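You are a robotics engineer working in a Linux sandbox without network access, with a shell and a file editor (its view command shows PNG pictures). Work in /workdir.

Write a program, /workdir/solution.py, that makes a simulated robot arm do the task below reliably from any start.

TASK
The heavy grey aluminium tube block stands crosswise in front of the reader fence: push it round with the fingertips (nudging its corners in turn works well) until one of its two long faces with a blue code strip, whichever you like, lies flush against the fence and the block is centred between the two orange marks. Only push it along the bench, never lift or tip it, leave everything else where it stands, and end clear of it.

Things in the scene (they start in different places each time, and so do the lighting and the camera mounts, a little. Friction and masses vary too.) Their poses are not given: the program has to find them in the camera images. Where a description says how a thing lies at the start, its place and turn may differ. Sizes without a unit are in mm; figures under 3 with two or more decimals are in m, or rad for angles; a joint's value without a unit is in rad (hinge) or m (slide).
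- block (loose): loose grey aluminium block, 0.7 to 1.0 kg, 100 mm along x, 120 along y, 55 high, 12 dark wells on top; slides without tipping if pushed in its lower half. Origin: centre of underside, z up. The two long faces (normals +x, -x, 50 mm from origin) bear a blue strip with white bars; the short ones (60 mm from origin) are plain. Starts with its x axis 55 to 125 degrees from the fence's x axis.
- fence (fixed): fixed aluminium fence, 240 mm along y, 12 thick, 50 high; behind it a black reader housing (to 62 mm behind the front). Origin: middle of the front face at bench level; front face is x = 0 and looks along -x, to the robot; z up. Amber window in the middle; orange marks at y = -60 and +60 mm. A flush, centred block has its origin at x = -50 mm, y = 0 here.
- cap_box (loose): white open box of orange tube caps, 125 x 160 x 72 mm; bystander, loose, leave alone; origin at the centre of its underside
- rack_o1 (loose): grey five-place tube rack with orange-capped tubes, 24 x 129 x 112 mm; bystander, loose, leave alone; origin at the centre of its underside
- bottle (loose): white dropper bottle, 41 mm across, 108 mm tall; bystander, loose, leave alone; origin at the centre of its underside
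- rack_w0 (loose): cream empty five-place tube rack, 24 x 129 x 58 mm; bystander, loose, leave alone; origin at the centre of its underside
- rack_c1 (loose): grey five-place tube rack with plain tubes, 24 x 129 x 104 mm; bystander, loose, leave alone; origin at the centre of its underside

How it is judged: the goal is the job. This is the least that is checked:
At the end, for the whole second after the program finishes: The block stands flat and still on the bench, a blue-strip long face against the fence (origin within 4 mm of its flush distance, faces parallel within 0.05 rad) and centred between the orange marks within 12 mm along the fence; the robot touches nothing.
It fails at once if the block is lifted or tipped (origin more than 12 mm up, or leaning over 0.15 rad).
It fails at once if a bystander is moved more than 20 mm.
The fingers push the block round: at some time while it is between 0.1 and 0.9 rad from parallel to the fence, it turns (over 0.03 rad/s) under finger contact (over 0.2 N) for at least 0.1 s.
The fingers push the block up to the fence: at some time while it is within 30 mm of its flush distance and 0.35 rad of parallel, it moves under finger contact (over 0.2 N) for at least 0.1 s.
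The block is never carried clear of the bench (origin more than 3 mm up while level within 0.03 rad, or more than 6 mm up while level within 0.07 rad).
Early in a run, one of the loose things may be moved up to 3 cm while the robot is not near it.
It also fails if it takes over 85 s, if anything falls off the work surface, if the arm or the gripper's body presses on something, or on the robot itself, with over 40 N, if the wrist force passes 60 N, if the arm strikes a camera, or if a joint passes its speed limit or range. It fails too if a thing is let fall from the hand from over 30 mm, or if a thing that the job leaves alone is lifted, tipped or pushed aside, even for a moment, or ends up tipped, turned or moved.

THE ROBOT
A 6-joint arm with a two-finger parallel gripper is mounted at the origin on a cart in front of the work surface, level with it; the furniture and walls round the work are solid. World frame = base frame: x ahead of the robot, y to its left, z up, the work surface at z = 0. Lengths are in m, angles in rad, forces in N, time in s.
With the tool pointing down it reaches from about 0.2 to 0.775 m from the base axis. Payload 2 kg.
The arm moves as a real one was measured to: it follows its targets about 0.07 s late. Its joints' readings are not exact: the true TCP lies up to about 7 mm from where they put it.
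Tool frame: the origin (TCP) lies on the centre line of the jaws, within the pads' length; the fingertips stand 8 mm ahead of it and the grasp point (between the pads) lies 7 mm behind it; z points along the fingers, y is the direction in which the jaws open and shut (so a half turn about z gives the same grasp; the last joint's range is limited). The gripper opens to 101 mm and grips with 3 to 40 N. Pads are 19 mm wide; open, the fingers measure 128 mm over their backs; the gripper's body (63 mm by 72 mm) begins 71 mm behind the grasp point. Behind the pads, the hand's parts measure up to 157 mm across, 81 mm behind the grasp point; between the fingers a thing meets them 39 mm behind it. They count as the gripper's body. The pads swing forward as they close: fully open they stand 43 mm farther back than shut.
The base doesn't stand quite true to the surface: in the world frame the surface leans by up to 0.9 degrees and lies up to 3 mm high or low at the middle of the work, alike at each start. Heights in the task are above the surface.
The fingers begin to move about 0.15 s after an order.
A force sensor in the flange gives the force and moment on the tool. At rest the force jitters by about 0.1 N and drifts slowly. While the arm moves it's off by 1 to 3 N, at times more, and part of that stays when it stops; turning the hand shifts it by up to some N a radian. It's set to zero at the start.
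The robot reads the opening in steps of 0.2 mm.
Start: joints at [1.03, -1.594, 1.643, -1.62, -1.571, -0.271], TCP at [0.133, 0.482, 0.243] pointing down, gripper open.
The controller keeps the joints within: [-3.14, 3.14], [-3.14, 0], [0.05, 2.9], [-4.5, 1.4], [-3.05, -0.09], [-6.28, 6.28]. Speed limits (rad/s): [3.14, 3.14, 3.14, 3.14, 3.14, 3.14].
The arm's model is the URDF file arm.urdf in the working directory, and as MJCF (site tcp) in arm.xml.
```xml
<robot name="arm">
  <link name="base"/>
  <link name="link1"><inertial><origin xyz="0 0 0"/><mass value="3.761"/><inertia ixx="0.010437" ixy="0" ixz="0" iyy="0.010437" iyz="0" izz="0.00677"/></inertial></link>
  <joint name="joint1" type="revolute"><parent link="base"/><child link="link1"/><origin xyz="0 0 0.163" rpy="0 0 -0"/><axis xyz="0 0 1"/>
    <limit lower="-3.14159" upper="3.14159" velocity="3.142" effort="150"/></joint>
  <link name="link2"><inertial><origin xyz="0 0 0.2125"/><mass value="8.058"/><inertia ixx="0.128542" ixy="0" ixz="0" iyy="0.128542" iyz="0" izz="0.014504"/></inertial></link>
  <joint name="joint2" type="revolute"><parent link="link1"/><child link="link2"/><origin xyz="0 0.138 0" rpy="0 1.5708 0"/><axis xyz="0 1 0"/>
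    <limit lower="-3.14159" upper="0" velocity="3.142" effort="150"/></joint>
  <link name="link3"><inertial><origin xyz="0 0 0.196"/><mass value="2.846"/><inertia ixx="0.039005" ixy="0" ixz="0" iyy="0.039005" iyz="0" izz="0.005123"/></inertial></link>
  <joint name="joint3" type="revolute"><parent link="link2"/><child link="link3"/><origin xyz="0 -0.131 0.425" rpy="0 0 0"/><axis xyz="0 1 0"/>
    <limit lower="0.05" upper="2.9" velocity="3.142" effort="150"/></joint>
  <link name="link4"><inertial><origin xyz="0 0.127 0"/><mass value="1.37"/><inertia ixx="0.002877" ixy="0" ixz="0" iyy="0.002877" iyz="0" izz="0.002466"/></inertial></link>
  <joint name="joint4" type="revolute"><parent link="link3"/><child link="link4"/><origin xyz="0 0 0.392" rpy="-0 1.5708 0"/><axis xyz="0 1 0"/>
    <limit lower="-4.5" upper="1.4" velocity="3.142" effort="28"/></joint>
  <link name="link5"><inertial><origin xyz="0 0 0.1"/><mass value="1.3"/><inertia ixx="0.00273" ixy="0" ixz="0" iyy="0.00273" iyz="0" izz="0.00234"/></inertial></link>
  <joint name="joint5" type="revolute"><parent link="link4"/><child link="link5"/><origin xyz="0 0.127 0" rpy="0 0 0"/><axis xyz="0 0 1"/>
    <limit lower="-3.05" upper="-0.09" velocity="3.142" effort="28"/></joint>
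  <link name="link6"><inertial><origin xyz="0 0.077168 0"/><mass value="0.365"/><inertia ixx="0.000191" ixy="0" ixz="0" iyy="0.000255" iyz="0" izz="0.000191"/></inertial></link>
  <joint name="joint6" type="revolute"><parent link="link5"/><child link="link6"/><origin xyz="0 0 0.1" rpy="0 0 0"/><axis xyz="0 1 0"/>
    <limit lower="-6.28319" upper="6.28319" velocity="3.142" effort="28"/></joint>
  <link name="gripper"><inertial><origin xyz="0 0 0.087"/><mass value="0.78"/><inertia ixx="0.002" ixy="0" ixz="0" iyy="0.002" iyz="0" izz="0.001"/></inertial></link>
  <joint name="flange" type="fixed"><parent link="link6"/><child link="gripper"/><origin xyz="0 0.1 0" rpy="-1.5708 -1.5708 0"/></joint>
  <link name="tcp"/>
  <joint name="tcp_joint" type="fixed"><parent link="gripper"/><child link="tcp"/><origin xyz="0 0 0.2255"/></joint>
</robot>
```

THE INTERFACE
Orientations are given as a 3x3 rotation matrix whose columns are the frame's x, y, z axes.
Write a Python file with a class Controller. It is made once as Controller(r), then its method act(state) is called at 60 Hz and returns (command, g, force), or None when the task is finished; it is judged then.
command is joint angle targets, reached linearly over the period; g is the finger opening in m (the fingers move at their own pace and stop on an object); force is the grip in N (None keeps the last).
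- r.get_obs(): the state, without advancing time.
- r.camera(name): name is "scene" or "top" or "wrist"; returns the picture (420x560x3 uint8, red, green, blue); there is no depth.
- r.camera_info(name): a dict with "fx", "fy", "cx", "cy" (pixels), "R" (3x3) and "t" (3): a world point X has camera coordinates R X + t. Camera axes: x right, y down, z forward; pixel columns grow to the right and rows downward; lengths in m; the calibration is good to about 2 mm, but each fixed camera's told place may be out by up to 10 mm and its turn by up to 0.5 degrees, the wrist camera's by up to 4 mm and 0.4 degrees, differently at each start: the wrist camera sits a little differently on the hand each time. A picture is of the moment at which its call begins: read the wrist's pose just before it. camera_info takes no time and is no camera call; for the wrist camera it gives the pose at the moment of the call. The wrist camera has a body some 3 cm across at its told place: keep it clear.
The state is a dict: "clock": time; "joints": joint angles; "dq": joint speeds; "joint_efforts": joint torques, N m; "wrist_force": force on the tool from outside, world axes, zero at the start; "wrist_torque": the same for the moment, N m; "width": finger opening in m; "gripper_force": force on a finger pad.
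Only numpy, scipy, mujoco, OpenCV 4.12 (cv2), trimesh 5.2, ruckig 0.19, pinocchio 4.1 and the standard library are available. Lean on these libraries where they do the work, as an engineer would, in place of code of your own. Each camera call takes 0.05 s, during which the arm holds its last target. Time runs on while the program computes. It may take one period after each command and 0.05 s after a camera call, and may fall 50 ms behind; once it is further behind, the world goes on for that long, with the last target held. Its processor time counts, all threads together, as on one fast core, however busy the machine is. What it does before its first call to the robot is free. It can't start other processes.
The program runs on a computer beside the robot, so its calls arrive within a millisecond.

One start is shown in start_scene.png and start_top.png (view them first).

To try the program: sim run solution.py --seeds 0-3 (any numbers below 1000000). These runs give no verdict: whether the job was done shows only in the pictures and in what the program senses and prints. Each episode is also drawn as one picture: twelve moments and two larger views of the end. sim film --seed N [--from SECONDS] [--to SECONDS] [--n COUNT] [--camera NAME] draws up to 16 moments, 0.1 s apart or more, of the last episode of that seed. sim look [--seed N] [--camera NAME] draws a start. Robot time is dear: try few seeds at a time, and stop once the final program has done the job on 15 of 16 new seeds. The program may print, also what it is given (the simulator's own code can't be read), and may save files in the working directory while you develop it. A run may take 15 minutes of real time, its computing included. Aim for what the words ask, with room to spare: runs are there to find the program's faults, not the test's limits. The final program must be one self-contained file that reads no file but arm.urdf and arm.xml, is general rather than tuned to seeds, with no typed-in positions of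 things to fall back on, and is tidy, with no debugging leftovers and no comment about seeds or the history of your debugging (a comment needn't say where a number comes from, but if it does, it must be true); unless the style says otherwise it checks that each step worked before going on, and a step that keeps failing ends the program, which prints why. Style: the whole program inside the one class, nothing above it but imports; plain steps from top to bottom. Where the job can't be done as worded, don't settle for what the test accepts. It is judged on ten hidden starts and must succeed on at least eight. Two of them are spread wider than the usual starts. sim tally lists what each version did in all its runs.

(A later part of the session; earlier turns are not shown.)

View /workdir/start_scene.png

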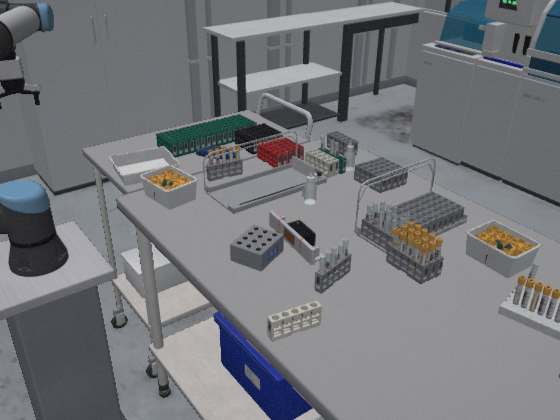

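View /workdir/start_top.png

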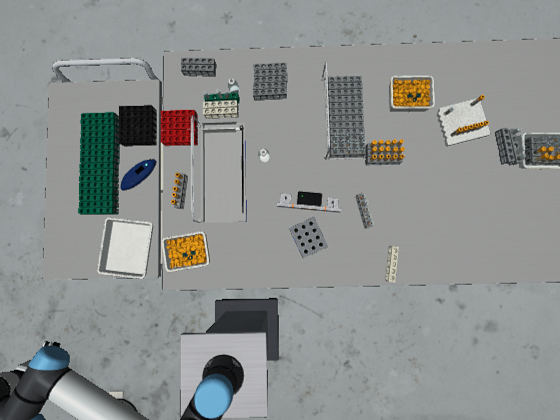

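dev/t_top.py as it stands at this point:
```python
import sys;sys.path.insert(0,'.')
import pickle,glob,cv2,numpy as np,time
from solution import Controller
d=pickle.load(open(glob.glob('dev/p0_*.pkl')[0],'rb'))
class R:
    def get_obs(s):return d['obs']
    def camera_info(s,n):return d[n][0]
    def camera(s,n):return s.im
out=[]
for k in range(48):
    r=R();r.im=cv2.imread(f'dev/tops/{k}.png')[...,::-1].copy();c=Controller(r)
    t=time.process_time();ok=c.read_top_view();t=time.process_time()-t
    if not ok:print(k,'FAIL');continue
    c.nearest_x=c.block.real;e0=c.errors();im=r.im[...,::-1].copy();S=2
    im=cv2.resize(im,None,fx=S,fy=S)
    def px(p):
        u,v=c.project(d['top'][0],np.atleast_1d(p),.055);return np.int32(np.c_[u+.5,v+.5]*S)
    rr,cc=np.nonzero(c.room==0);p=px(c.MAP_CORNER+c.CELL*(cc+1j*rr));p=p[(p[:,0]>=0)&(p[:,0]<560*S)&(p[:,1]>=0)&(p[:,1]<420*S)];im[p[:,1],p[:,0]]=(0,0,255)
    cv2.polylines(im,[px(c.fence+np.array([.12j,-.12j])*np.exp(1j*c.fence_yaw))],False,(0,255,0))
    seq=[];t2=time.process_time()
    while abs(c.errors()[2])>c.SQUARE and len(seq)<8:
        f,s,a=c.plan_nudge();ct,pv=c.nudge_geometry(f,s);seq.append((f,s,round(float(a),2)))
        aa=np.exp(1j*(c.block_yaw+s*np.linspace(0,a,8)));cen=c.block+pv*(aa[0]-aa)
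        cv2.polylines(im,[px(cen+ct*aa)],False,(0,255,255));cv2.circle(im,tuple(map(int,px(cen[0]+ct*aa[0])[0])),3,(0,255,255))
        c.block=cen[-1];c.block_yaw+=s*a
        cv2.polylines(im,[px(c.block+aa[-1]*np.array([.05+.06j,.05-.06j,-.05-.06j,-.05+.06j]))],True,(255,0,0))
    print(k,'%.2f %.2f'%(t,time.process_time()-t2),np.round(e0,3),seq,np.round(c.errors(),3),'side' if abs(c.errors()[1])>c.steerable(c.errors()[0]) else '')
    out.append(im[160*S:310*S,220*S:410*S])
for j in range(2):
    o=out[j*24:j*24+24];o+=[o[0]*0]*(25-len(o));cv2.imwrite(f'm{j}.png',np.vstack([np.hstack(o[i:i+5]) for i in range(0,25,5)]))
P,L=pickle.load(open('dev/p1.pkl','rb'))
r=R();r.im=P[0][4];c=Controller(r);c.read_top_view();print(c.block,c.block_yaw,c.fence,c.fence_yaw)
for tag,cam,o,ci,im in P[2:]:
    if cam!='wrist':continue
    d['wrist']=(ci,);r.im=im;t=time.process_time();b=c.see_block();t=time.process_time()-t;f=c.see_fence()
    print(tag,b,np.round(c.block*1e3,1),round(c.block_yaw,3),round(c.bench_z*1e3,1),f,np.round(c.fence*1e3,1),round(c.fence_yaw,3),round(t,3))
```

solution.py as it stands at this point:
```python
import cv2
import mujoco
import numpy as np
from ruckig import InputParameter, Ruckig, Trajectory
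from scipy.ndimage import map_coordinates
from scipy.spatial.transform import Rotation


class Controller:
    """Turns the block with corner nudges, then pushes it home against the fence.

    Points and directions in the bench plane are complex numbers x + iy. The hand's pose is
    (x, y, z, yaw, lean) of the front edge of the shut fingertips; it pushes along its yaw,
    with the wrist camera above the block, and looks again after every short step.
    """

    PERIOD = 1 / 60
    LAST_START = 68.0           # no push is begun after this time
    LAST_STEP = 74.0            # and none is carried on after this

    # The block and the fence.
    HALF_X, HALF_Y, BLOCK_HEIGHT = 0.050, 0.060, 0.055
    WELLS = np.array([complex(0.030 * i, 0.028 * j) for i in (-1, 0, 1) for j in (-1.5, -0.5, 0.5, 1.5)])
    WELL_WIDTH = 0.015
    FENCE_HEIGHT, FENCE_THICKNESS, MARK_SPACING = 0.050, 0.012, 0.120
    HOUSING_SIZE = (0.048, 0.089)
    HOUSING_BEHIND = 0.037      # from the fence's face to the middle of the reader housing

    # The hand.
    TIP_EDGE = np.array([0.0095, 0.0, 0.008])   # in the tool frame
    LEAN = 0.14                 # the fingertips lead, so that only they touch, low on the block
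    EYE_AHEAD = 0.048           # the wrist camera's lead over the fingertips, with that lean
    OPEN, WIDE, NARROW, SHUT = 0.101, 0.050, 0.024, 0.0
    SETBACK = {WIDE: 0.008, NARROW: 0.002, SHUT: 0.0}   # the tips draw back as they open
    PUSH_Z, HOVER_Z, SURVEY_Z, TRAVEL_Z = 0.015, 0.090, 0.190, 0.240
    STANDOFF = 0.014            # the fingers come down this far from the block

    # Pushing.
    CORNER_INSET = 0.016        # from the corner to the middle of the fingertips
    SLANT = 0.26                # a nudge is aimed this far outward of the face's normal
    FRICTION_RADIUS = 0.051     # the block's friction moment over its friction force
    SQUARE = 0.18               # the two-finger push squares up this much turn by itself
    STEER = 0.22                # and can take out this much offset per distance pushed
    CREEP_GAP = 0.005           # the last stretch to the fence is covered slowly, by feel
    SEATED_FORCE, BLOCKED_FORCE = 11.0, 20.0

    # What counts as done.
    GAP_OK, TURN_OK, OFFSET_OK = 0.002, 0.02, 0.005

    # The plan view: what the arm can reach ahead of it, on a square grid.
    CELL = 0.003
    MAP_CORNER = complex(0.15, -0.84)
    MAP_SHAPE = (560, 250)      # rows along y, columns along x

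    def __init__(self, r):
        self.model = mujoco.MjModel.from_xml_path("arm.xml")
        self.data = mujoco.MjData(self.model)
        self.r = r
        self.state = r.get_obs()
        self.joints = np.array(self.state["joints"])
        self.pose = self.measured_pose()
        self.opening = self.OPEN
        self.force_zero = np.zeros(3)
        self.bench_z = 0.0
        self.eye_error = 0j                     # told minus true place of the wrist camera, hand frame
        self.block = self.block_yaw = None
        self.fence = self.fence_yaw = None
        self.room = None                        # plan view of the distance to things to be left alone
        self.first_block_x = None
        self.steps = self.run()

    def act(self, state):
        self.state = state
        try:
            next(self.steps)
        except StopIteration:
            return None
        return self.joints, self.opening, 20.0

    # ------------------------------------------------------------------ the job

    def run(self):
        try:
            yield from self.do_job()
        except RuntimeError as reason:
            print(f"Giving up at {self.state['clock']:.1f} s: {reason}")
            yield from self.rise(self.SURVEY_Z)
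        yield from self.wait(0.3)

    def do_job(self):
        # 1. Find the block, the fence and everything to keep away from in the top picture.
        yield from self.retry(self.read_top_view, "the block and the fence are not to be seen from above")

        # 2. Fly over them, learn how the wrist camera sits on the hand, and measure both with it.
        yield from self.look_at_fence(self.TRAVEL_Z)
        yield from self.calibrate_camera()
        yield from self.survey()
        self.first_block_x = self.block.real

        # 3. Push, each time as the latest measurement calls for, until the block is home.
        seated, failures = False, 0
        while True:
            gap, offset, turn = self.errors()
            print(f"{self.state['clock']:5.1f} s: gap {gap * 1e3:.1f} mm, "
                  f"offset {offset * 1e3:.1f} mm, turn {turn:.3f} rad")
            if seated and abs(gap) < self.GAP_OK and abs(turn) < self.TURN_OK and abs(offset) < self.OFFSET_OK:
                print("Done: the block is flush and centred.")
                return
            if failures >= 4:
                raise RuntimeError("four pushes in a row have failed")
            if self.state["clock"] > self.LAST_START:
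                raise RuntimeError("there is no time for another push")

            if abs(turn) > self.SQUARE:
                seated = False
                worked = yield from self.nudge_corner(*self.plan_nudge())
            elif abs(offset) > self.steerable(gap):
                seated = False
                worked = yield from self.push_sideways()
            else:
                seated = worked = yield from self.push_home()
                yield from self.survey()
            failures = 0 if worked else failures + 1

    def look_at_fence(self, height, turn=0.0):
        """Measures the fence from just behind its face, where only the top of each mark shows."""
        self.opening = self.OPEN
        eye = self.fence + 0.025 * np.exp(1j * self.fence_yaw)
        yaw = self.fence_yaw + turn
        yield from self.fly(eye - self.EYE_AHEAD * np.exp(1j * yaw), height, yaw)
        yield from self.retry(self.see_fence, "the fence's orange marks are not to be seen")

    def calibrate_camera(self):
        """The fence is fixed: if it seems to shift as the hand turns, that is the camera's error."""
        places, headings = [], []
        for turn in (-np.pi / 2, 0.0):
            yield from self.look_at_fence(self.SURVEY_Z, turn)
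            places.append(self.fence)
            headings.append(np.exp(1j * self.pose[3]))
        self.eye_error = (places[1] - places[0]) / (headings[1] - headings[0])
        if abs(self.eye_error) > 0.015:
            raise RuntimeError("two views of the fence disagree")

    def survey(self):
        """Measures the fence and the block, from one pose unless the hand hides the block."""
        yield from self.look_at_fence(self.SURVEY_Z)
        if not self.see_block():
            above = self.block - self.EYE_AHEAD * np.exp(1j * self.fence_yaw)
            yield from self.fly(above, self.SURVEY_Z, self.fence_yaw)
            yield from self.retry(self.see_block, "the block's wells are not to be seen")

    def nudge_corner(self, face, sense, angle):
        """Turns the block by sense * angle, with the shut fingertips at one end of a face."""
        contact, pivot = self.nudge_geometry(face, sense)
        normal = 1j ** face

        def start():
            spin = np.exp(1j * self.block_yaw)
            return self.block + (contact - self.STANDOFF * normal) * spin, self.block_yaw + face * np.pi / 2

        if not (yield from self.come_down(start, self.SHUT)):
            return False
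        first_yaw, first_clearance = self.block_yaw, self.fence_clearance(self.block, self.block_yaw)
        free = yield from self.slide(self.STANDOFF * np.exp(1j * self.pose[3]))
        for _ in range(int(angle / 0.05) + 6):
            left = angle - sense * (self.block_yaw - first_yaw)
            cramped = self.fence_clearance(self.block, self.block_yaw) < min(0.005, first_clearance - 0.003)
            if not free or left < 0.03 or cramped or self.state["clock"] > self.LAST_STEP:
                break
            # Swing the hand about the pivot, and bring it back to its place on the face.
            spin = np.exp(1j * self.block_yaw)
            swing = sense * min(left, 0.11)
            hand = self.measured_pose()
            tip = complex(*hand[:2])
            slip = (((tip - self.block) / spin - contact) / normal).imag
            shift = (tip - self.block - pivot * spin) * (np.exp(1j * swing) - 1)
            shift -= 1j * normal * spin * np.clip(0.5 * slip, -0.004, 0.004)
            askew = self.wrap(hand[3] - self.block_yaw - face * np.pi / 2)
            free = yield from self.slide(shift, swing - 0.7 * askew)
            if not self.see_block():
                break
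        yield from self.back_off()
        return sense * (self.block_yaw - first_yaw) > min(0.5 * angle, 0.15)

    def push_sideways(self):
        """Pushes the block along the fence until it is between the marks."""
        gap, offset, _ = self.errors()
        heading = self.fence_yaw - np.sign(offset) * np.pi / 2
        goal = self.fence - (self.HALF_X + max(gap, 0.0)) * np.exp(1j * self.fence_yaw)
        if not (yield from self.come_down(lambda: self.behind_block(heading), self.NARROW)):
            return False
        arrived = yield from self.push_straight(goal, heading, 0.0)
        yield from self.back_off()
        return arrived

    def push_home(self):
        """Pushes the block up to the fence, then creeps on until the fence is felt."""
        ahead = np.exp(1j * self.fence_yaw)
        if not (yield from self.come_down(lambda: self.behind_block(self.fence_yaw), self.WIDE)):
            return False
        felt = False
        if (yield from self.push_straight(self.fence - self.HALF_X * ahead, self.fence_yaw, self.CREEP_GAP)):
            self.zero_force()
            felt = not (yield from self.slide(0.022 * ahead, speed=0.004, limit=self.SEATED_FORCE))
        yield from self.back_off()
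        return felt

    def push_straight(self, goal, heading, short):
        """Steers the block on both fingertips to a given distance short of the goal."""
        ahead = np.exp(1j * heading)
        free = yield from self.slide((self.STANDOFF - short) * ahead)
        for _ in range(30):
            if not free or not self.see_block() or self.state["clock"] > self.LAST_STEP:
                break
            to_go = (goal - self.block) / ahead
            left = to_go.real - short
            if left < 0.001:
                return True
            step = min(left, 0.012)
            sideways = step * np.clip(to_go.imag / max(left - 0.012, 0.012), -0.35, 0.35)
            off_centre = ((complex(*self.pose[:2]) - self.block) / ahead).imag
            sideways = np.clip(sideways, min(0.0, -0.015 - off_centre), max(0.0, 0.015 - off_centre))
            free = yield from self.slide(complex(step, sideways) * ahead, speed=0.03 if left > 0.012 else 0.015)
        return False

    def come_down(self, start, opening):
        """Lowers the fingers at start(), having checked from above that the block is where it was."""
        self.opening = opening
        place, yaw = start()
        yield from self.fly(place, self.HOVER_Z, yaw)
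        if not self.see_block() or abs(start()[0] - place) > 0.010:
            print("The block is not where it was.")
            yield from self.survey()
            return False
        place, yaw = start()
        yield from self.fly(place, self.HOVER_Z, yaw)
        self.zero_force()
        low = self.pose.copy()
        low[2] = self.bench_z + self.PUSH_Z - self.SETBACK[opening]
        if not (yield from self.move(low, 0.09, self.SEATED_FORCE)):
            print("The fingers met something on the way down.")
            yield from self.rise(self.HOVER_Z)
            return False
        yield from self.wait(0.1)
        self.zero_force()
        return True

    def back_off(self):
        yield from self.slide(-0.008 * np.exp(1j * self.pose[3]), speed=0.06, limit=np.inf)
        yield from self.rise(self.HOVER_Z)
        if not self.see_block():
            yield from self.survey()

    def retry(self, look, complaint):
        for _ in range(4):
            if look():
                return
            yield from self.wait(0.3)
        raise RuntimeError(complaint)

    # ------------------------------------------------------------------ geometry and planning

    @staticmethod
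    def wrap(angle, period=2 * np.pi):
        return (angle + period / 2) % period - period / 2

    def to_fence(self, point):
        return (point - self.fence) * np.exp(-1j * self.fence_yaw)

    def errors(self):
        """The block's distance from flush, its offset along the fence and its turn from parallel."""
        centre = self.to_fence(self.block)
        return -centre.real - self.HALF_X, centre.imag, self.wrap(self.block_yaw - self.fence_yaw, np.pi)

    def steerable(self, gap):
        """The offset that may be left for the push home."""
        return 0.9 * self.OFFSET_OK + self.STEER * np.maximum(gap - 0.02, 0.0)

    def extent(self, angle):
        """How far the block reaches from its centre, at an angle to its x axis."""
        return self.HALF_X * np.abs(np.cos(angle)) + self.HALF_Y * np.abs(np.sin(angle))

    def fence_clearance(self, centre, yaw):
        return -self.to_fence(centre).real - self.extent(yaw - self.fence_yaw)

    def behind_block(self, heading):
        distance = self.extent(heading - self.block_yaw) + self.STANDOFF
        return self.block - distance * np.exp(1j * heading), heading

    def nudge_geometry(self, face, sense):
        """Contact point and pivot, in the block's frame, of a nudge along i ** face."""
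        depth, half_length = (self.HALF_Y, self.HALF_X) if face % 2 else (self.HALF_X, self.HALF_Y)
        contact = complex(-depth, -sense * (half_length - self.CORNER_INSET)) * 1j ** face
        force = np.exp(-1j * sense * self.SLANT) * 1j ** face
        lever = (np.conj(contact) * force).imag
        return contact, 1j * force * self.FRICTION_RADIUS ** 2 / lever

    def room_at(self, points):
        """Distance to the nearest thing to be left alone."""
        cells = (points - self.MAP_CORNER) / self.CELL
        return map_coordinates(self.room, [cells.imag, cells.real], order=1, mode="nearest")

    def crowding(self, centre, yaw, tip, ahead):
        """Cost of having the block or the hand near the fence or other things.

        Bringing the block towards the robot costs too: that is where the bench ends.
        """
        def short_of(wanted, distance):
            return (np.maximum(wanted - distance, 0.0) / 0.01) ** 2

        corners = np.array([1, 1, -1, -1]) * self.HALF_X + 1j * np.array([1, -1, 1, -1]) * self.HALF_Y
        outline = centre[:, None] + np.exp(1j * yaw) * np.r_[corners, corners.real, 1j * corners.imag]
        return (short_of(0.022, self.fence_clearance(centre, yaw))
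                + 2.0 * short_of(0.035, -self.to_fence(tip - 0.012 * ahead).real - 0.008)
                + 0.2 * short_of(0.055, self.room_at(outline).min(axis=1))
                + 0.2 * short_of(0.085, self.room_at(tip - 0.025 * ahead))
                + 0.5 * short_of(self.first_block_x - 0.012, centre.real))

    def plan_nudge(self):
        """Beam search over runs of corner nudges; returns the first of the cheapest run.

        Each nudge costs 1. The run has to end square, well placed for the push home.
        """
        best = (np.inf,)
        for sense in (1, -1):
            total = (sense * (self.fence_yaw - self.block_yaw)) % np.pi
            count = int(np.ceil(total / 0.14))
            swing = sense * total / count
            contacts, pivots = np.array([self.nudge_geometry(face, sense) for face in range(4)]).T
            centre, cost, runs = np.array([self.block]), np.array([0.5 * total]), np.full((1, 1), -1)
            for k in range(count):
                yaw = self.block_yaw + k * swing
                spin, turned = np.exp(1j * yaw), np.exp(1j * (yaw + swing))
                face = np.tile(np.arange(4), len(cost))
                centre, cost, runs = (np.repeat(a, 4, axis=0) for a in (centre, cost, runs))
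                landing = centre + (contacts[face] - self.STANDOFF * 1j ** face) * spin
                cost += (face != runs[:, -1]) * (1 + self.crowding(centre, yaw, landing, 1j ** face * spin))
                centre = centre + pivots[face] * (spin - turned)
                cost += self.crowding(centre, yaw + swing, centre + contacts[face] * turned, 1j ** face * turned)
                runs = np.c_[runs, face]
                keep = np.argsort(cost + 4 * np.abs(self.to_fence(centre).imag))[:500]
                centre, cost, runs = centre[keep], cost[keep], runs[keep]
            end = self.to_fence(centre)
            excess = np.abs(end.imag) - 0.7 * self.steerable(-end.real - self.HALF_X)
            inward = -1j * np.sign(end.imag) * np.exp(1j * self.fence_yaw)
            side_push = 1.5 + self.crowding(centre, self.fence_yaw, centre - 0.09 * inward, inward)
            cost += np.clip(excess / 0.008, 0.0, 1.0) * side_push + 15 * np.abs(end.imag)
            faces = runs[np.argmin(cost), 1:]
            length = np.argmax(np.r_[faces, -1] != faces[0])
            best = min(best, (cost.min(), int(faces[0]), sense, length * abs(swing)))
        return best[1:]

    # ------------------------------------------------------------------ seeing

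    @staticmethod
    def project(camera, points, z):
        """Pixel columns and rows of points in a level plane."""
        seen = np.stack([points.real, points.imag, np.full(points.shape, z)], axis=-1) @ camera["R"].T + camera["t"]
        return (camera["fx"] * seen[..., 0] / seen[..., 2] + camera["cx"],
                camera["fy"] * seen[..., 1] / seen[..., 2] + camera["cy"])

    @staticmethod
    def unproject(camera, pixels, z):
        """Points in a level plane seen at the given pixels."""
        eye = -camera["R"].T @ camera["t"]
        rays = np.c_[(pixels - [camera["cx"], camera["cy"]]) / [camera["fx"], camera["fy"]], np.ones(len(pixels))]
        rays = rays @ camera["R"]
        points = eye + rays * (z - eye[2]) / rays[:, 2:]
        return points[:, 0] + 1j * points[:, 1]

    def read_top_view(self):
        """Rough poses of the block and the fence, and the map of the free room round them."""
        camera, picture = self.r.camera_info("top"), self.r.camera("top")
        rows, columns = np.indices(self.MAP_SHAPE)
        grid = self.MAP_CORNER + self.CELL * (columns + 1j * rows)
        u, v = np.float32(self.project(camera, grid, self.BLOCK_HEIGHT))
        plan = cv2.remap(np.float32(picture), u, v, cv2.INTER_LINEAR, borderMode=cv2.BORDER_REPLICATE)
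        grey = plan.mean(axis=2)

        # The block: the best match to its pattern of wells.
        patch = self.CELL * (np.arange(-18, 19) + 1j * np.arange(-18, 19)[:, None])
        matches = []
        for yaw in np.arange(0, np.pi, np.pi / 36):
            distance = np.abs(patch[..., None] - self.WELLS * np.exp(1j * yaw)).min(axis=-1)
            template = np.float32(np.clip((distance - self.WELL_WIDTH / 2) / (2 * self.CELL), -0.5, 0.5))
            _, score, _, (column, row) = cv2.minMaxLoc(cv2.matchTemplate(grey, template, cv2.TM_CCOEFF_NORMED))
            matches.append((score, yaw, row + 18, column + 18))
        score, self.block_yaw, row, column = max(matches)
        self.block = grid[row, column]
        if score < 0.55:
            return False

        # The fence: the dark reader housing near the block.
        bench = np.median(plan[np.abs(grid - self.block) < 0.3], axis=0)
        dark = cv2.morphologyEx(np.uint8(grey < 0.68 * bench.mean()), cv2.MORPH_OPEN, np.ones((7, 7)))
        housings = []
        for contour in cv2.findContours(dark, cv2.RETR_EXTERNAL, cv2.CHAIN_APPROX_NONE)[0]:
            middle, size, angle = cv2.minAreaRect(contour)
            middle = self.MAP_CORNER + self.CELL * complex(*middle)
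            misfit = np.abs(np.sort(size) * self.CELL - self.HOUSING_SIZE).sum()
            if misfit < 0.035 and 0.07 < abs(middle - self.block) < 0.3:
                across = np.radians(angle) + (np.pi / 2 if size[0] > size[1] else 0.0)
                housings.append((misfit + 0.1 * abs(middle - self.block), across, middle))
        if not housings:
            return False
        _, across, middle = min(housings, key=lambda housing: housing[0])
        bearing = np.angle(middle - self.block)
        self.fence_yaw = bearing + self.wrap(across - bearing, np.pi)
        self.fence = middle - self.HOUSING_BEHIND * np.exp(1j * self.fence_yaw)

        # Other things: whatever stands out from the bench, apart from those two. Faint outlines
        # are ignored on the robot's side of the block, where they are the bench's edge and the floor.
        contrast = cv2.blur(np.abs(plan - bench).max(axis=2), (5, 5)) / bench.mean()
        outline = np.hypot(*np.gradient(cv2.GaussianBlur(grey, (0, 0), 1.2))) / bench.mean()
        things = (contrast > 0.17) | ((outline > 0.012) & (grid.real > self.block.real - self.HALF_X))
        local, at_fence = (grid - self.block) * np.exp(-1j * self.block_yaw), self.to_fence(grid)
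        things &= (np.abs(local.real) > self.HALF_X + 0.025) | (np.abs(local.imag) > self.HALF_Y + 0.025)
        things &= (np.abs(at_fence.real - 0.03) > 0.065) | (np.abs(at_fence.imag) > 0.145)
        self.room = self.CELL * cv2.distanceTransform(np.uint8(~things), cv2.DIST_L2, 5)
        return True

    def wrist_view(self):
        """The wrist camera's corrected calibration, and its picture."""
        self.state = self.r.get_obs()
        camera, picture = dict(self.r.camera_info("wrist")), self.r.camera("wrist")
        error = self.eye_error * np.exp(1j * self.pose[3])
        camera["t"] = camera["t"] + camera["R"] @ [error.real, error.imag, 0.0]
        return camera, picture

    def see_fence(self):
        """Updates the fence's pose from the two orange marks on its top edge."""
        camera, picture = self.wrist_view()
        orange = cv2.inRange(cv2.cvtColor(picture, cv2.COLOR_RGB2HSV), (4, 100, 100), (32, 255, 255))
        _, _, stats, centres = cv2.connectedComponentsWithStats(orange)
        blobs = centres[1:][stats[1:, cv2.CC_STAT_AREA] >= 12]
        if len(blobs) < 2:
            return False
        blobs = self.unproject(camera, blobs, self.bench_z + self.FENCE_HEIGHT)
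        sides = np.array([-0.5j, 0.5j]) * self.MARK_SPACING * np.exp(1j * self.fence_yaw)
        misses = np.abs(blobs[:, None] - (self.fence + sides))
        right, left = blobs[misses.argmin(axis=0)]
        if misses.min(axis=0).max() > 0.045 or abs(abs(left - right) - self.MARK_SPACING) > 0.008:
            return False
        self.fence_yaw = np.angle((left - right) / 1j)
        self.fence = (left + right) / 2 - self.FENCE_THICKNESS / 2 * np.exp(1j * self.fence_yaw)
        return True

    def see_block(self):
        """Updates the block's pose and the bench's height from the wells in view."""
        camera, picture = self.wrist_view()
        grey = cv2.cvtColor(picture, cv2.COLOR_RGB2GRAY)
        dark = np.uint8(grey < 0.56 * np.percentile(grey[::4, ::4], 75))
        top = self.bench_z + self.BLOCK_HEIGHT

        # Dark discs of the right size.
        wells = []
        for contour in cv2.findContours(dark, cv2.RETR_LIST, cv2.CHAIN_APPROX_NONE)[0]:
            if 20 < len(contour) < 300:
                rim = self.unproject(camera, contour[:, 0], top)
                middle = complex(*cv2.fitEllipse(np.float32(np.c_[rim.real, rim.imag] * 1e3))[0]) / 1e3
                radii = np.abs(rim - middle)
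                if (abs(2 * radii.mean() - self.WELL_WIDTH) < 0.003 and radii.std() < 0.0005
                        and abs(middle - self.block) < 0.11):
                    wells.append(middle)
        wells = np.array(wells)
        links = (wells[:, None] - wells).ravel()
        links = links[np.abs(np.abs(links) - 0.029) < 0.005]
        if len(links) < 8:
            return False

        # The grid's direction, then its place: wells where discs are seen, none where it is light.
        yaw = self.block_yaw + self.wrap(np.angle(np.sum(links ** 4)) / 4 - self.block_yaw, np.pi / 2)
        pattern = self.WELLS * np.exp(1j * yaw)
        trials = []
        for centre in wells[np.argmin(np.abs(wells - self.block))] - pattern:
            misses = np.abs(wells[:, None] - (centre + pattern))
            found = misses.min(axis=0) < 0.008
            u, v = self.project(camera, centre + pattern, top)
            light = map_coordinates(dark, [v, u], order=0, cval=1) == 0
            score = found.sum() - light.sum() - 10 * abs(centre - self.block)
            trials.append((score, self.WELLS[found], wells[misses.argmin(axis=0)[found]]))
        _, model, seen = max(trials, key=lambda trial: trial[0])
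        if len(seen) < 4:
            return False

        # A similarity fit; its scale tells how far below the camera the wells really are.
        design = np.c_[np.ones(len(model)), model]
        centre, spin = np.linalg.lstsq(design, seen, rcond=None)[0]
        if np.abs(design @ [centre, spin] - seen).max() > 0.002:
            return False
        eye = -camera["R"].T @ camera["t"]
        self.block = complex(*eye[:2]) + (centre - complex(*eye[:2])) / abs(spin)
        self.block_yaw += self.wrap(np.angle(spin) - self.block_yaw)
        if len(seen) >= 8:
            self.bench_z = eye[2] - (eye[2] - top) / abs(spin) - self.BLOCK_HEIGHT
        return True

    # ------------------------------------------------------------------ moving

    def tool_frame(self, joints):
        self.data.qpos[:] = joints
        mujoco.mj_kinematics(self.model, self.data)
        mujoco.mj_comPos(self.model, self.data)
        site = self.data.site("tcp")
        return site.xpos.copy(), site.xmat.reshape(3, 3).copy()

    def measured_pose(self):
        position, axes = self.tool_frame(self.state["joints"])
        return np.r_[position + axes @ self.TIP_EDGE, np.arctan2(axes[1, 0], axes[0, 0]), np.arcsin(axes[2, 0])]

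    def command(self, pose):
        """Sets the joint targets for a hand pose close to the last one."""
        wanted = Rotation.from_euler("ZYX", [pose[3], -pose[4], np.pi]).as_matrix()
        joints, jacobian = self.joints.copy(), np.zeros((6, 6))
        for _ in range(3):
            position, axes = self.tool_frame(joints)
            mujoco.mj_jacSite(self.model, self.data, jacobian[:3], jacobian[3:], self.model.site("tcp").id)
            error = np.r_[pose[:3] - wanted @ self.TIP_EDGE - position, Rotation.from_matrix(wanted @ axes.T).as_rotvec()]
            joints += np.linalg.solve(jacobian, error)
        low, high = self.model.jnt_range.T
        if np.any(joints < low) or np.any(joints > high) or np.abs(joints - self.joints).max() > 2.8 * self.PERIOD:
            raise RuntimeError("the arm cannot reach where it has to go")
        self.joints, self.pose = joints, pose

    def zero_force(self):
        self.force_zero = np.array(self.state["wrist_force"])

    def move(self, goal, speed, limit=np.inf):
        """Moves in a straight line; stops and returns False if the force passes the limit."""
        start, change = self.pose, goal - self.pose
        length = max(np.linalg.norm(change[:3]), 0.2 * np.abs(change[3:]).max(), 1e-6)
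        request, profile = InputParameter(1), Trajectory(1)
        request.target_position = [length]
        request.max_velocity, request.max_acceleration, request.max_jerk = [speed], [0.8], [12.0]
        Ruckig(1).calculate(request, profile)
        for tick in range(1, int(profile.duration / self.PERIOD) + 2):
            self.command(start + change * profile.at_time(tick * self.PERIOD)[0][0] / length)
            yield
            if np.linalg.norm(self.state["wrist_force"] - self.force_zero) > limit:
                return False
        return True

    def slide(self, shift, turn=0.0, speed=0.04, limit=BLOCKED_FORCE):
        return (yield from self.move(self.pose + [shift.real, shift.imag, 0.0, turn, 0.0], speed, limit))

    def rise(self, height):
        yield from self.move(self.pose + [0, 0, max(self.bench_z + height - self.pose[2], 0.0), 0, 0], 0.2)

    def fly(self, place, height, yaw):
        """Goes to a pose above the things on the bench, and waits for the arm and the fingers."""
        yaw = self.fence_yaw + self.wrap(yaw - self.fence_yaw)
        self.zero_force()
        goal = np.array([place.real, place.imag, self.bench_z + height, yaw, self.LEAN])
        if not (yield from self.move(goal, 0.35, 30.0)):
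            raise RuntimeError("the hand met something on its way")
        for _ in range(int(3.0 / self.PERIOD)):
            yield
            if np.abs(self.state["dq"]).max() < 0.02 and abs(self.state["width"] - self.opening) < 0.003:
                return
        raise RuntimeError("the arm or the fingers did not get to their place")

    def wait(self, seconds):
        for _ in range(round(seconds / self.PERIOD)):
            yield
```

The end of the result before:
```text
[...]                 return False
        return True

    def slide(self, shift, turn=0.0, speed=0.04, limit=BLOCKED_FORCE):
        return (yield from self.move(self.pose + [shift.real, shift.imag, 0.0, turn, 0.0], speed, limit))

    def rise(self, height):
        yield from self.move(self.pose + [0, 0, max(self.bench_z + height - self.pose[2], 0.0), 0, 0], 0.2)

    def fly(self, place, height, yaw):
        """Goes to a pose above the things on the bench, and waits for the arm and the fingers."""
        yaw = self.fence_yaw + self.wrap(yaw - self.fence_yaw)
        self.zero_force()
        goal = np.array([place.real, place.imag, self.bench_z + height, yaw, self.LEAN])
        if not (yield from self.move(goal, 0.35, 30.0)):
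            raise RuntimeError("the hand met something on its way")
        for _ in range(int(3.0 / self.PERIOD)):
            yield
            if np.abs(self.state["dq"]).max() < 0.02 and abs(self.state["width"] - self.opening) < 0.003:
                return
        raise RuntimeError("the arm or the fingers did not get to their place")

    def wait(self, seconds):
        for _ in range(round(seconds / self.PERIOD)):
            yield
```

```bash
cd /workdir; python3 - <<'E'
s=open('solution.py').read()
def rep(a,b):
    global s
    assert s.count(a)==1,(s.count(a),a)
    s=s.replace(a,b)
rep('''        yaw = self.fence_yaw + self.wrap(yaw - self.fence_yaw)
''','''        yaw = self.pose[3] + self.wrap(yaw - self.pose[3])
        if abs(yaw - self.fence_yaw) > np.pi + 0.1:     # go the long way, to spare the last joint's range
            yaw = self.fence_yaw + self.wrap(yaw - self.fence_yaw)
''')
rep("self.MARK_SPACING) > 0.008","self.MARK_SPACING) > 0.012")
rep('''            error = np.r_[pose[:3] - wanted @ self.TIP_EDGE - position, Rotation.from_matrix(wanted @ axes.T).as_rotvec()]
            joints += np.linalg.solve(jacobian, error)
''','''            shift = pose[:3] - wanted @ self.TIP_EDGE - position
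            turn = Rotation.from_matrix(wanted @ axes.T).as_rotvec()
            joints += np.linalg.solve(jacobian, np.r_[shift, turn])
''')
open('solution.py','w').write(s)
E
sim run solution.py --seeds 5000-5007
```

```text
seed 5000: ran (34.85 s)
  peaks (forces smoothed over 0.04 s; joint_speed as a share of its limit): {'wrist_N': 13.55, 'joint_speed': 0.66}
  printed:
      6.7 s: gap 82.7 mm, offset 0.6 mm, turn 1.071 rad
     15.1 s: gap 56.7 mm, offset -22.1 mm, turn 0.395 rad
     23.1 s: gap 64.7 mm, offset -6.2 mm, turn -0.006 rad
     33.2 s: gap -0.3 mm, offset 2.2 mm, turn 0.003 rad
    Done: the block is flush and centred.
seed 5001: ran (37.69 s, 0.06 s of it while the program computed)
  peaks (forces smoothed over 0.04 s; joint_speed as a share of its limit): {'wrist_N': 14.47, 'joint_speed': 0.64}
  printed:
      6.6 s: gap 59.3 mm, offset 9.6 mm, turn 1.332 rad
     17.6 s: gap 59.6 mm, offset -36.2 mm, turn -0.833 rad
     27.5 s: gap 34.2 mm, offset -1.6 mm, turn 0.001 rad
     36.0 s: gap 0.0 mm, offset 1.5 mm, turn 0.004 rad
    Done: the block is flush and centred.
seed 5002: ran (37.73 s)
  peaks (forces smoothed over 0.04 s; joint_speed as a share of its limit): {'wrist_N': 13.97, 'joint_speed': 0.65}
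  printed:
      6.6 s: gap 78.1 mm, offset -21.2 mm, turn 1.408 rad
     14.0 s: gap 51.9 mm, offset -27.7 mm, turn 0.892 rad
     25.1 s: gap 83.0 mm, offset 4.0 mm, turn -0.008 rad
     36.1 s: gap 0.1 mm, offset 0.8 mm, turn 0.000 rad
    Done: the block is flush and centred.
seed 5003: ran (43.78 s)
  peaks (forces smoothed over 0.04 s; joint_speed as a share of its limit): {'wrist_N': 13.2, 'joint_speed': 0.67}
  printed:
      6.5 s: gap 72.9 mm, offset 14.2 mm, turn -1.399 rad
     15.1 s: gap 70.9 mm, offset -17.4 mm, turn 1.067 rad
     22.1 s: gap 52.8 mm, offset -26.7 mm, turn 0.664 rad
     31.8 s: gap 72.7 mm, offset -0.6 mm, turn -0.008 rad
     42.1 s: gap 0.1 mm, offset 1.4 mm, turn -0.001 rad
    Done: the block is flush and centred.
seed 5004: ran (36.83 s)
  peaks (forces smoothed over 0.04 s; joint_speed as a share of its limit): {'wrist_N': 13.14, 'joint_speed': 0.66}
  printed:
      6.7 s: gap 86.9 mm, offset -10.8 mm, turn 1.493 rad
     14.6 s: gap 90.2 mm, offset -37.9 mm, turn 0.947 rad
     26.2 s: gap 58.9 mm, offset -8.2 mm, turn -0.003 rad
     35.2 s: gap -0.1 mm, offset 1.3 mm, turn 0.000 rad
    Done: the block is flush and centred.
seed 5005: ran (40.45 s)
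  peaks (forces smoothed over 0.04 s; joint_speed as a share of its limit): {'wrist_N': 13.53, 'joint_speed': 0.65}
  printed:
      6.7 s: gap 53.3 mm, offset 3.3 mm, turn 1.114 rad
     12.7 s: gap 61.2 mm, offset 2.8 mm, turn 0.967 rad
     21.6 s: gap 38.3 mm, offset -13.9 mm, turn 0.418 rad
     29.6 s: gap 48.7 mm, offset 4.3 mm, turn -0.005 rad
     38.8 s: gap -0.1 mm, offset 1.8 mm, turn -0.003 rad
    Done: the block is flush and centred.
seed 5006: ran (36.43 s)
  peaks (forces smoothed over 0.04 s; joint_speed as a share of its limit): {'wrist_N': 13.21, 'joint_speed': 0.64}
  printed:
      6.8 s: gap 70.7 mm, offset 18.0 mm, turn 1.562 rad
     13.8 s: gap 72.5 mm, offset 35.7 mm, turn -1.183 rad
     26.9 s: gap 36.2 mm, offset -3.8 mm, turn 0.005 rad
     34.8 s: gap 0.2 mm, offset 1.4 mm, turn 0.002 rad
    Done: the block is flush and centred.
seed 5007: ran (33.88 s)
  peaks (forces smoothed over 0.04 s; joint_speed as a share of its limit): {'wrist_N': 14.36, 'joint_speed': 0.64}
  printed:
      6.8 s: gap 87.6 mm, offset -47.8 mm, turn -1.107 rad
     18.7 s: gap 120.9 mm, offset -16.0 mm, turn 0.000 rad
     32.2 s: gap 0.0 mm, offset 2.7 mm, turn 0.002 rad
    Done: the block is flush and centred.
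seed 5000 drawn, picture: /workdir/pics/film_18_5000.png
seed 5001 drawn, picture: /workdir/pics/film_18_5001.png
seed 5002 drawn, picture: /workdir/pics/film_18_5002.png
seed 5003 drawn, picture: /workdir/pics/film_18_5003.png
seed 5004 drawn, picture: /workdir/pics/film_18_5004.png
seed 5005 drawn, picture: /workdir/pics/film_18_5005.png
seed 5006 drawn, picture: /workdir/pics/film_18_5006.png
seed 5007 drawn, picture: /workdir/pics/film_18_5007.png
8 run
```

```bash
cd /workdir; sim run solution.py --seeds 5008-5015 | grep -v drawn; sim tally; python3 -c "
import cv2,numpy as np,glob
ims=[]
for s in range(5000,5016):
    im=cv2.imread(glob.glob(f'pics/film_*_{s}.png')[0])[675:,:600][60:320,110:520].copy();cv2.putText(im,str(s),(5,20),0,.7,(0,255,255),2);ims.append(im)
cv2.imwrite('m.png',np.vstack([np.hstack(ims[i:i+4]) for i in range(0,16,4)]))"
```

View /workdir/m.png

```text
seed 5008: ran (41.43 s, 0.06 s of it while the program computed)
  peaks (forces smoothed over 0.04 s; joint_speed as a share of its limit): {'wrist_N': 14.74, 'joint_speed': 0.72}
  printed:
      6.5 s: gap 89.2 mm, offset -15.2 mm, turn 1.299 rad
     13.4 s: gap 88.1 mm, offset -1.8 mm, turn 0.904 rad
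     21.2 s: gap 65.8 mm, offset -16.8 mm, turn 0.383 rad
     29.1 s: gap 76.7 mm, offset -1.8 mm, turn -0.007 rad
     39.8 s: gap -0.3 mm, offset 0.4 mm, turn 0.004 rad
    Done: the block is flush and centred.
seed 5009: ran (28.59 s, 0.06 s of it while the program computed)
  peaks (forces smoothed over 0.04 s; joint_speed as a share of its limit): {'wrist_N': 14.08, 'joint_speed': 0.64}
  printed:
      6.8 s: gap 74.2 mm, offset -37.4 mm, turn -1.148 rad
     18.2 s: gap 34.5 mm, offset -0.8 mm, turn -0.024 rad
     26.9 s: gap -0.1 mm, offset 0.2 mm, turn 0.006 rad
    Done: the block is flush and centred.
seed 5010: ran (43.88 s)
  peaks (forces smoothed over 0.04 s; joint_speed as a share of its limit): {'wrist_N': 14.22, 'joint_speed': 0.63}
  printed:
      6.7 s: gap 54.0 mm, offset 4.1 mm, turn 1.341 rad
     14.0 s: gap 60.0 mm, offset -18.0 mm, turn -1.384 rad
     24.7 s: gap 75.0 mm, offset 19.0 mm, turn -0.552 rad
     33.6 s: gap 50.1 mm, offset 5.0 mm, turn 0.005 rad
     42.2 s: gap -0.2 mm, offset 1.6 mm, turn 0.003 rad
    Done: the block is flush and centred.
seed 5011: ran (49.92 s)
  peaks (forces smoothed over 0.04 s; joint_speed as a share of its limit): {'wrist_N': 12.0, 'joint_speed': 0.67}
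  printed:
      6.6 s: gap 49.5 mm, offset -27.8 mm, turn -1.432 rad
     11.7 s: gap 50.0 mm, offset -24.6 mm, turn -1.321 rad
     18.8 s: gap 47.6 mm, offset -37.0 mm, turn -1.053 rad
     25.0 s: gap 61.6 mm, offset -42.6 mm, turn -0.790 rad
     35.3 s: gap 36.6 mm, offset -10.4 mm, turn -0.014 rad
     39.6 s: gap 37.1 mm, offset -0.2 mm, turn -0.002 rad
     48.3 s: gap 0.1 mm, offset 2.0 mm, turn -0.002 rad
    Done: the block is flush and centred.
seed 5012: ran (34.73 s)
  peaks (forces smoothed over 0.04 s; joint_speed as a share of its limit): {'wrist_N': 13.68, 'joint_speed': 0.68}
  printed:
      6.3 s: gap 72.6 mm, offset -4.3 mm, turn 1.178 rad
     14.6 s: gap 42.6 mm, offset -21.9 mm, turn 0.521 rad
     23.3 s: gap 57.6 mm, offset 0.3 mm, turn -0.007 rad
     33.1 s: gap 0.1 mm, offset 1.1 mm, turn 0.000 rad
    Done: the block is flush and centred.
seed 5013: ran (36.38 s, 0.05 s of it while the program computed)
  peaks (forces smoothed over 0.04 s; joint_speed as a share of its limit): {'wrist_N': 12.87, 'joint_speed': 0.64}
  printed:
      6.8 s: gap 73.3 mm, offset -35.3 mm, turn 1.194 rad
     13.5 s: gap 53.2 mm, offset -45.0 mm, turn 0.793 rad
     23.9 s: gap 79.5 mm, offset -14.5 mm, turn 0.000 rad
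     34.7 s: gap -0.1 mm, offset 1.5 mm, turn 0.003 rad
    Done: the block is flush and centred.
seed 5014: ran (43.37 s, 0.07 s of it while the program computed)
  peaks (forces smoothed over 0.04 s; joint_speed as a share of its limit): {'wrist_N': 13.46, 'joint_speed': 0.65}
  printed:
      6.7 s: gap 61.9 mm, offset 38.0 mm, turn 1.189 rad
     12.8 s: gap 57.2 mm, offset 47.1 mm, turn 1.468 rad
     27.1 s: gap 35.2 mm, offset -8.8 mm, turn -0.275 rad
     33.4 s: gap 30.7 mm, offset 5.0 mm, turn 0.000 rad
     41.7 s: gap -0.0 mm, offset 0.8 mm, turn 0.005 rad
    Done: the block is flush and centred.
seed 5015: ran (36.77 s)
  peaks (forces smoothed over 0.04 s; joint_speed as a share of its limit): {'wrist_N': 13.07, 'joint_speed': 0.63}
  printed:
      6.7 s: gap 74.2 mm, offset 27.9 mm, turn -1.550 rad
     18.8 s: gap 57.0 mm, offset -23.6 mm, turn -0.386 rad
     25.8 s: gap 49.8 mm, offset -3.5 mm, turn 0.001 rad
     35.1 s: gap -0.0 mm, offset 1.6 mm, turn -0.001 rad
    Done: the block is flush and centred.
8 run
version 1, dev/p0.py: 1 runs, on seeds 0; peak wrist force 0 N, highest fall 0 mm, largest shift of a thing to be left alone 0 mm
version 2, dev/p1.py: 1 runs, on seeds 0; peak wrist force 32 N, highest fall 0 mm, largest shift of a thing to be left alone 0 mm
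version 3, dev/inst.py: 2 runs, on seeds 0-1; peak wrist force 12 N, highest fall 0 mm, largest shift of a thing to be left alone 0 mm
version 4, dev/inst.py: 5 runs, on seeds 15,31,35,145,184; peak wrist force 14 N, highest fall 0 mm, largest shift of a thing to be left alone 0 mm
version 5, dev/inj.py: 1 runs, on seeds 5; peak wrist force 13 N, highest fall 0 mm, largest shift of a thing to be left alone 0 mm
version 6, solution.py as it stands: 16 runs, on seeds 5000-5015; peak wrist force 15 N, highest fall 0 mm, largest shift of a thing to be left alone 0 mm
```

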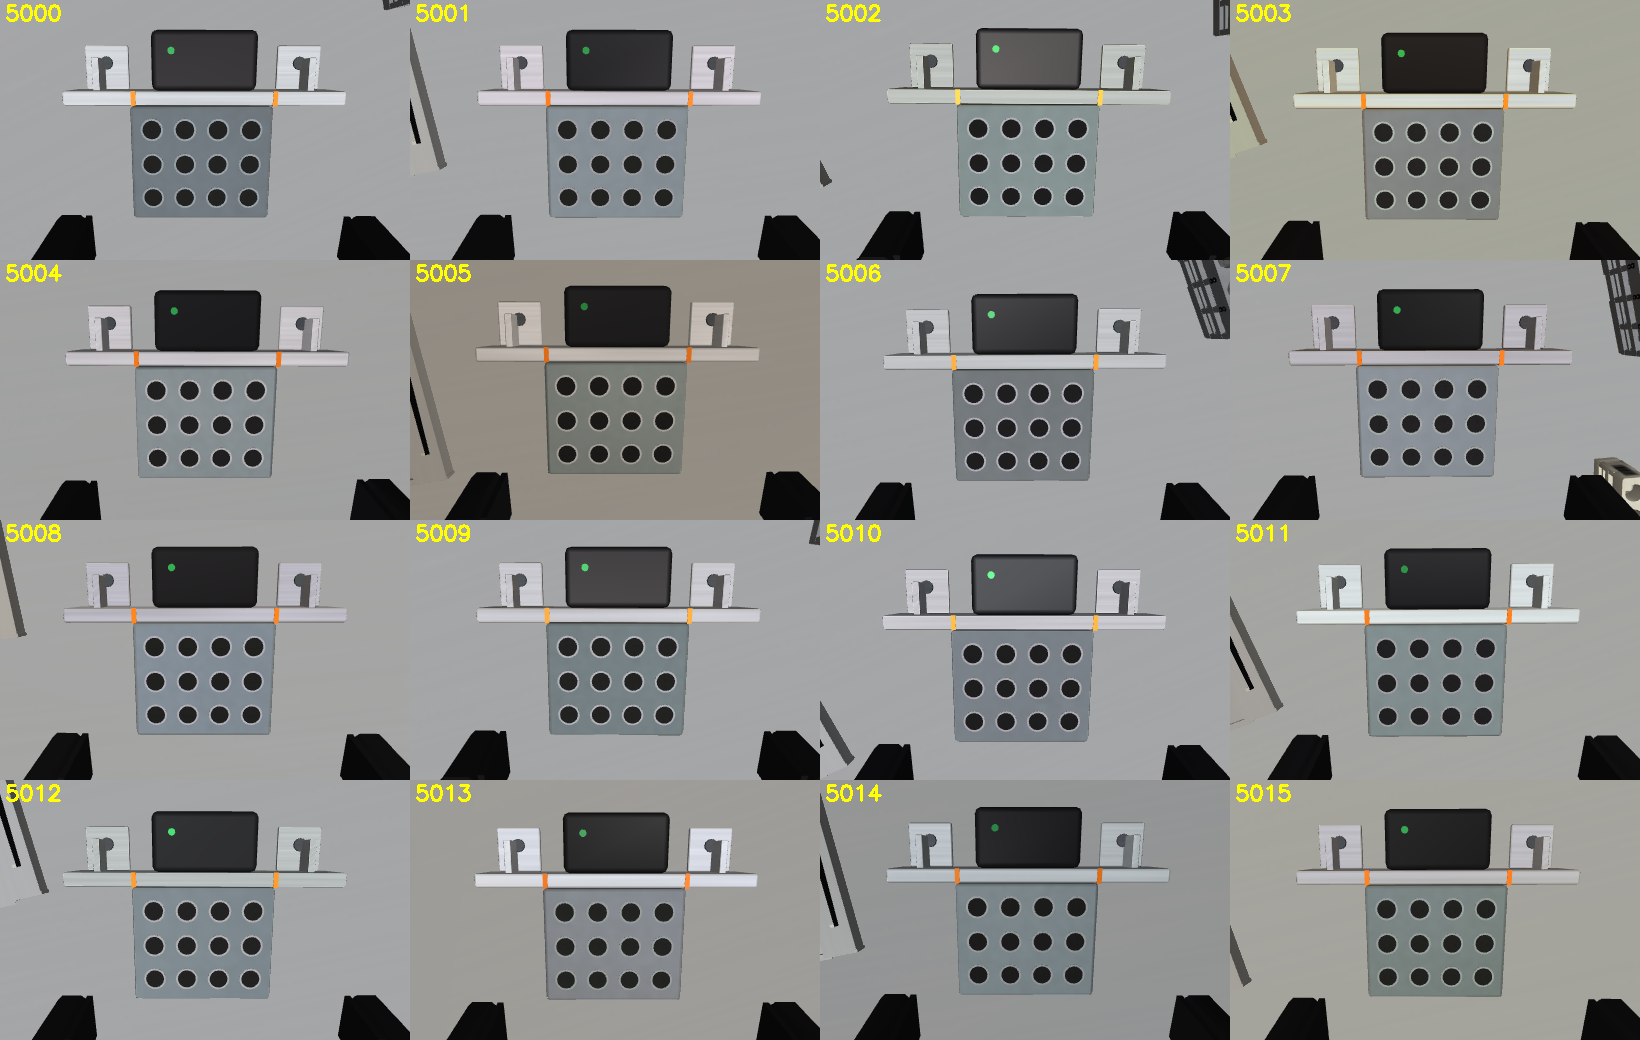

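```bash
cd /workdir; python3 -c "
import cv2,numpy as np,glob
for s in (5002,5010,5006):
    im=cv2.imread(glob.glob(f'pics/film_*_{s}.png')[0])[675:,:600][130:190,220:420];h=cv2.cvtColor(im,cv2.COLOR_BGR2HSV);m=(h[...,1]>70)&(h[...,0]<45)&(h[...,2]>150);print(s,np.percentile(h[m],[10,50,90],axis=0).T.tolist())"
for s in $(seq 200 399); do f=$(sim look --seed $((s+4800)) --camera top | sed 's/picture: //'); mv $f dev/tops/$s.png; done
sed -e 's/range(200)/range(200,400)/' dev/t2.py > dev/t5.py; python3 dev/t5.py; rm -f m.png m0.png m1.png m2.png; sim tally | tail -1
```

```text
5002 [[23.0, 23.0, 24.0], [103.0, 162.0, 171.0], [214.0, 255.0, 255.0]]
5010 [[19.0, 19.0, 19.0], [142.3, 179.0, 185.0], [213.0, 255.0, 255.0]]
5006 [[16.0, 17.0, 18.0], [110.0, 186.0, 198.0], [223.6, 255.0, 255.0]]
         k min 200.000 (200) mean 299.500 max 399.000 (399)
     score min 0.783 (377) mean 0.883 max 0.956 (272)
   housing min 0.118 (309) mean 0.270 max 0.540 (202)
        nh min 1.000 (200) mean 1.000 max 1.000 (200)
    misfit min 0.014 (256) mean 0.018 max 0.025 (260)
       gap min 0.047 (327) mean 0.069 max 0.091 (364)
       off min -0.053 (207) mean 0.002 max 0.059 (309)
      turn min -1.571 (367) mean 0.023 max 1.571 (345)
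        bx min 0.405 (322) mean 0.492 max 0.582 (367)
        by min -0.396 (207) mean -0.264 max -0.144 (316)
      fyaw min -0.464 (239) mean -0.194 max 0.062 (393)
      room min 0.084 (316) mean 0.152 max 0.229 (285)
         n min 1.000 (207) mean 2.120 max 5.000 (327)
      side min 0.000 (200) mean 0.055 max 1.000 (237)
  tipfence min 0.036 (324) mean 0.066 max 0.156 (325)
blockfence min 0.014 (300) mean 0.032 max 0.062 (287)
   tiproom min 0.012 (292) mean 0.100 max 0.183 (338)
version 6, solution.py as it stands: 16 runs, on seeds 5000-5015; peak wrist force 15 N, highest fall 0 mm, largest shift of a thing to be left alone 0 mm
```

```bash
cd /workdir; sed -e 's/for k in range(48)/for k in (292,198,327,316,145)/' -e 's/nearest_x/first_block_x/' -e '/^for j in range(2)/,$d' dev/t_top.py > dev/t6.py; echo "cv2.imwrite('m.png',np.hstack(out))" >> dev/t6.py; python3 dev/t6.py
```

View /workdir/m.png

```text
292 0.15 0.12 [0.089 0.033 1.536] [(3, 1, 0.8), (1, 1, 0.8)] [0.073 0.005 0.   ] 
198 0.10 0.20 [0.055 0.041 1.2  ] [(3, 1, 0.14), (2, 1, 1.39), (3, 1, 0.42)] [ 0.026 -0.002  0.   ] 
327 0.12 0.25 [ 0.047 -0.036  1.291] [(2, -1, 0.13), (0, -1, 0.13), (1, -1, 0.26), (0, -1, 0.52), (1, -1, 0.26)] [ 0.047 -0.001  0.   ] 
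316 0.09 0.14 [ 0.082  0.031 -1.525] [(3, 1, 0.14), (2, 1, 1.11), (3, 1, 0.28)] [ 0.046 -0.     0.   ] 
145 0.10 0.20 [ 0.05   0.022 -1.309] [(1, 1, 0.13), (2, 1, 0.92), (3, 1, 0.26)] [0.028 0.    0.   ]
```

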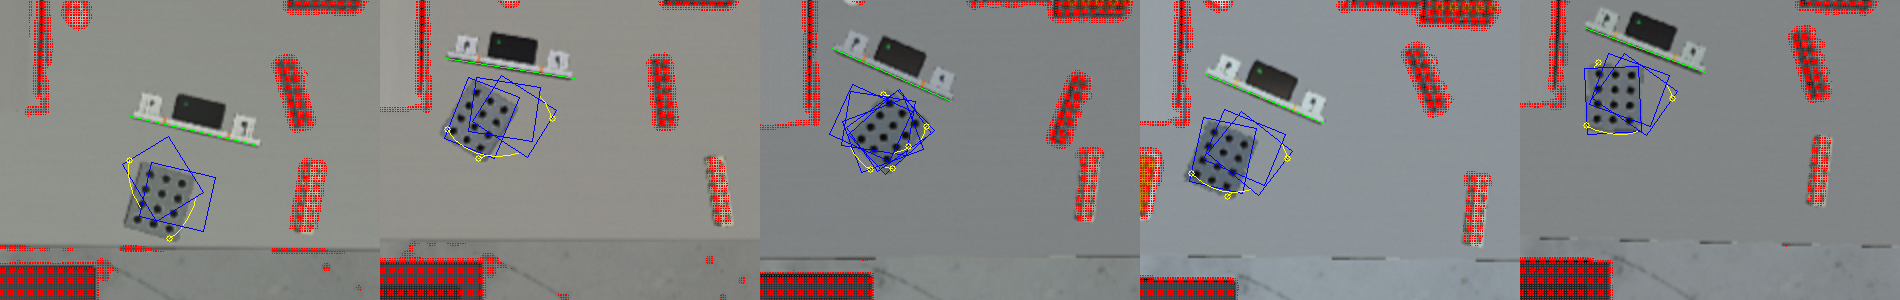

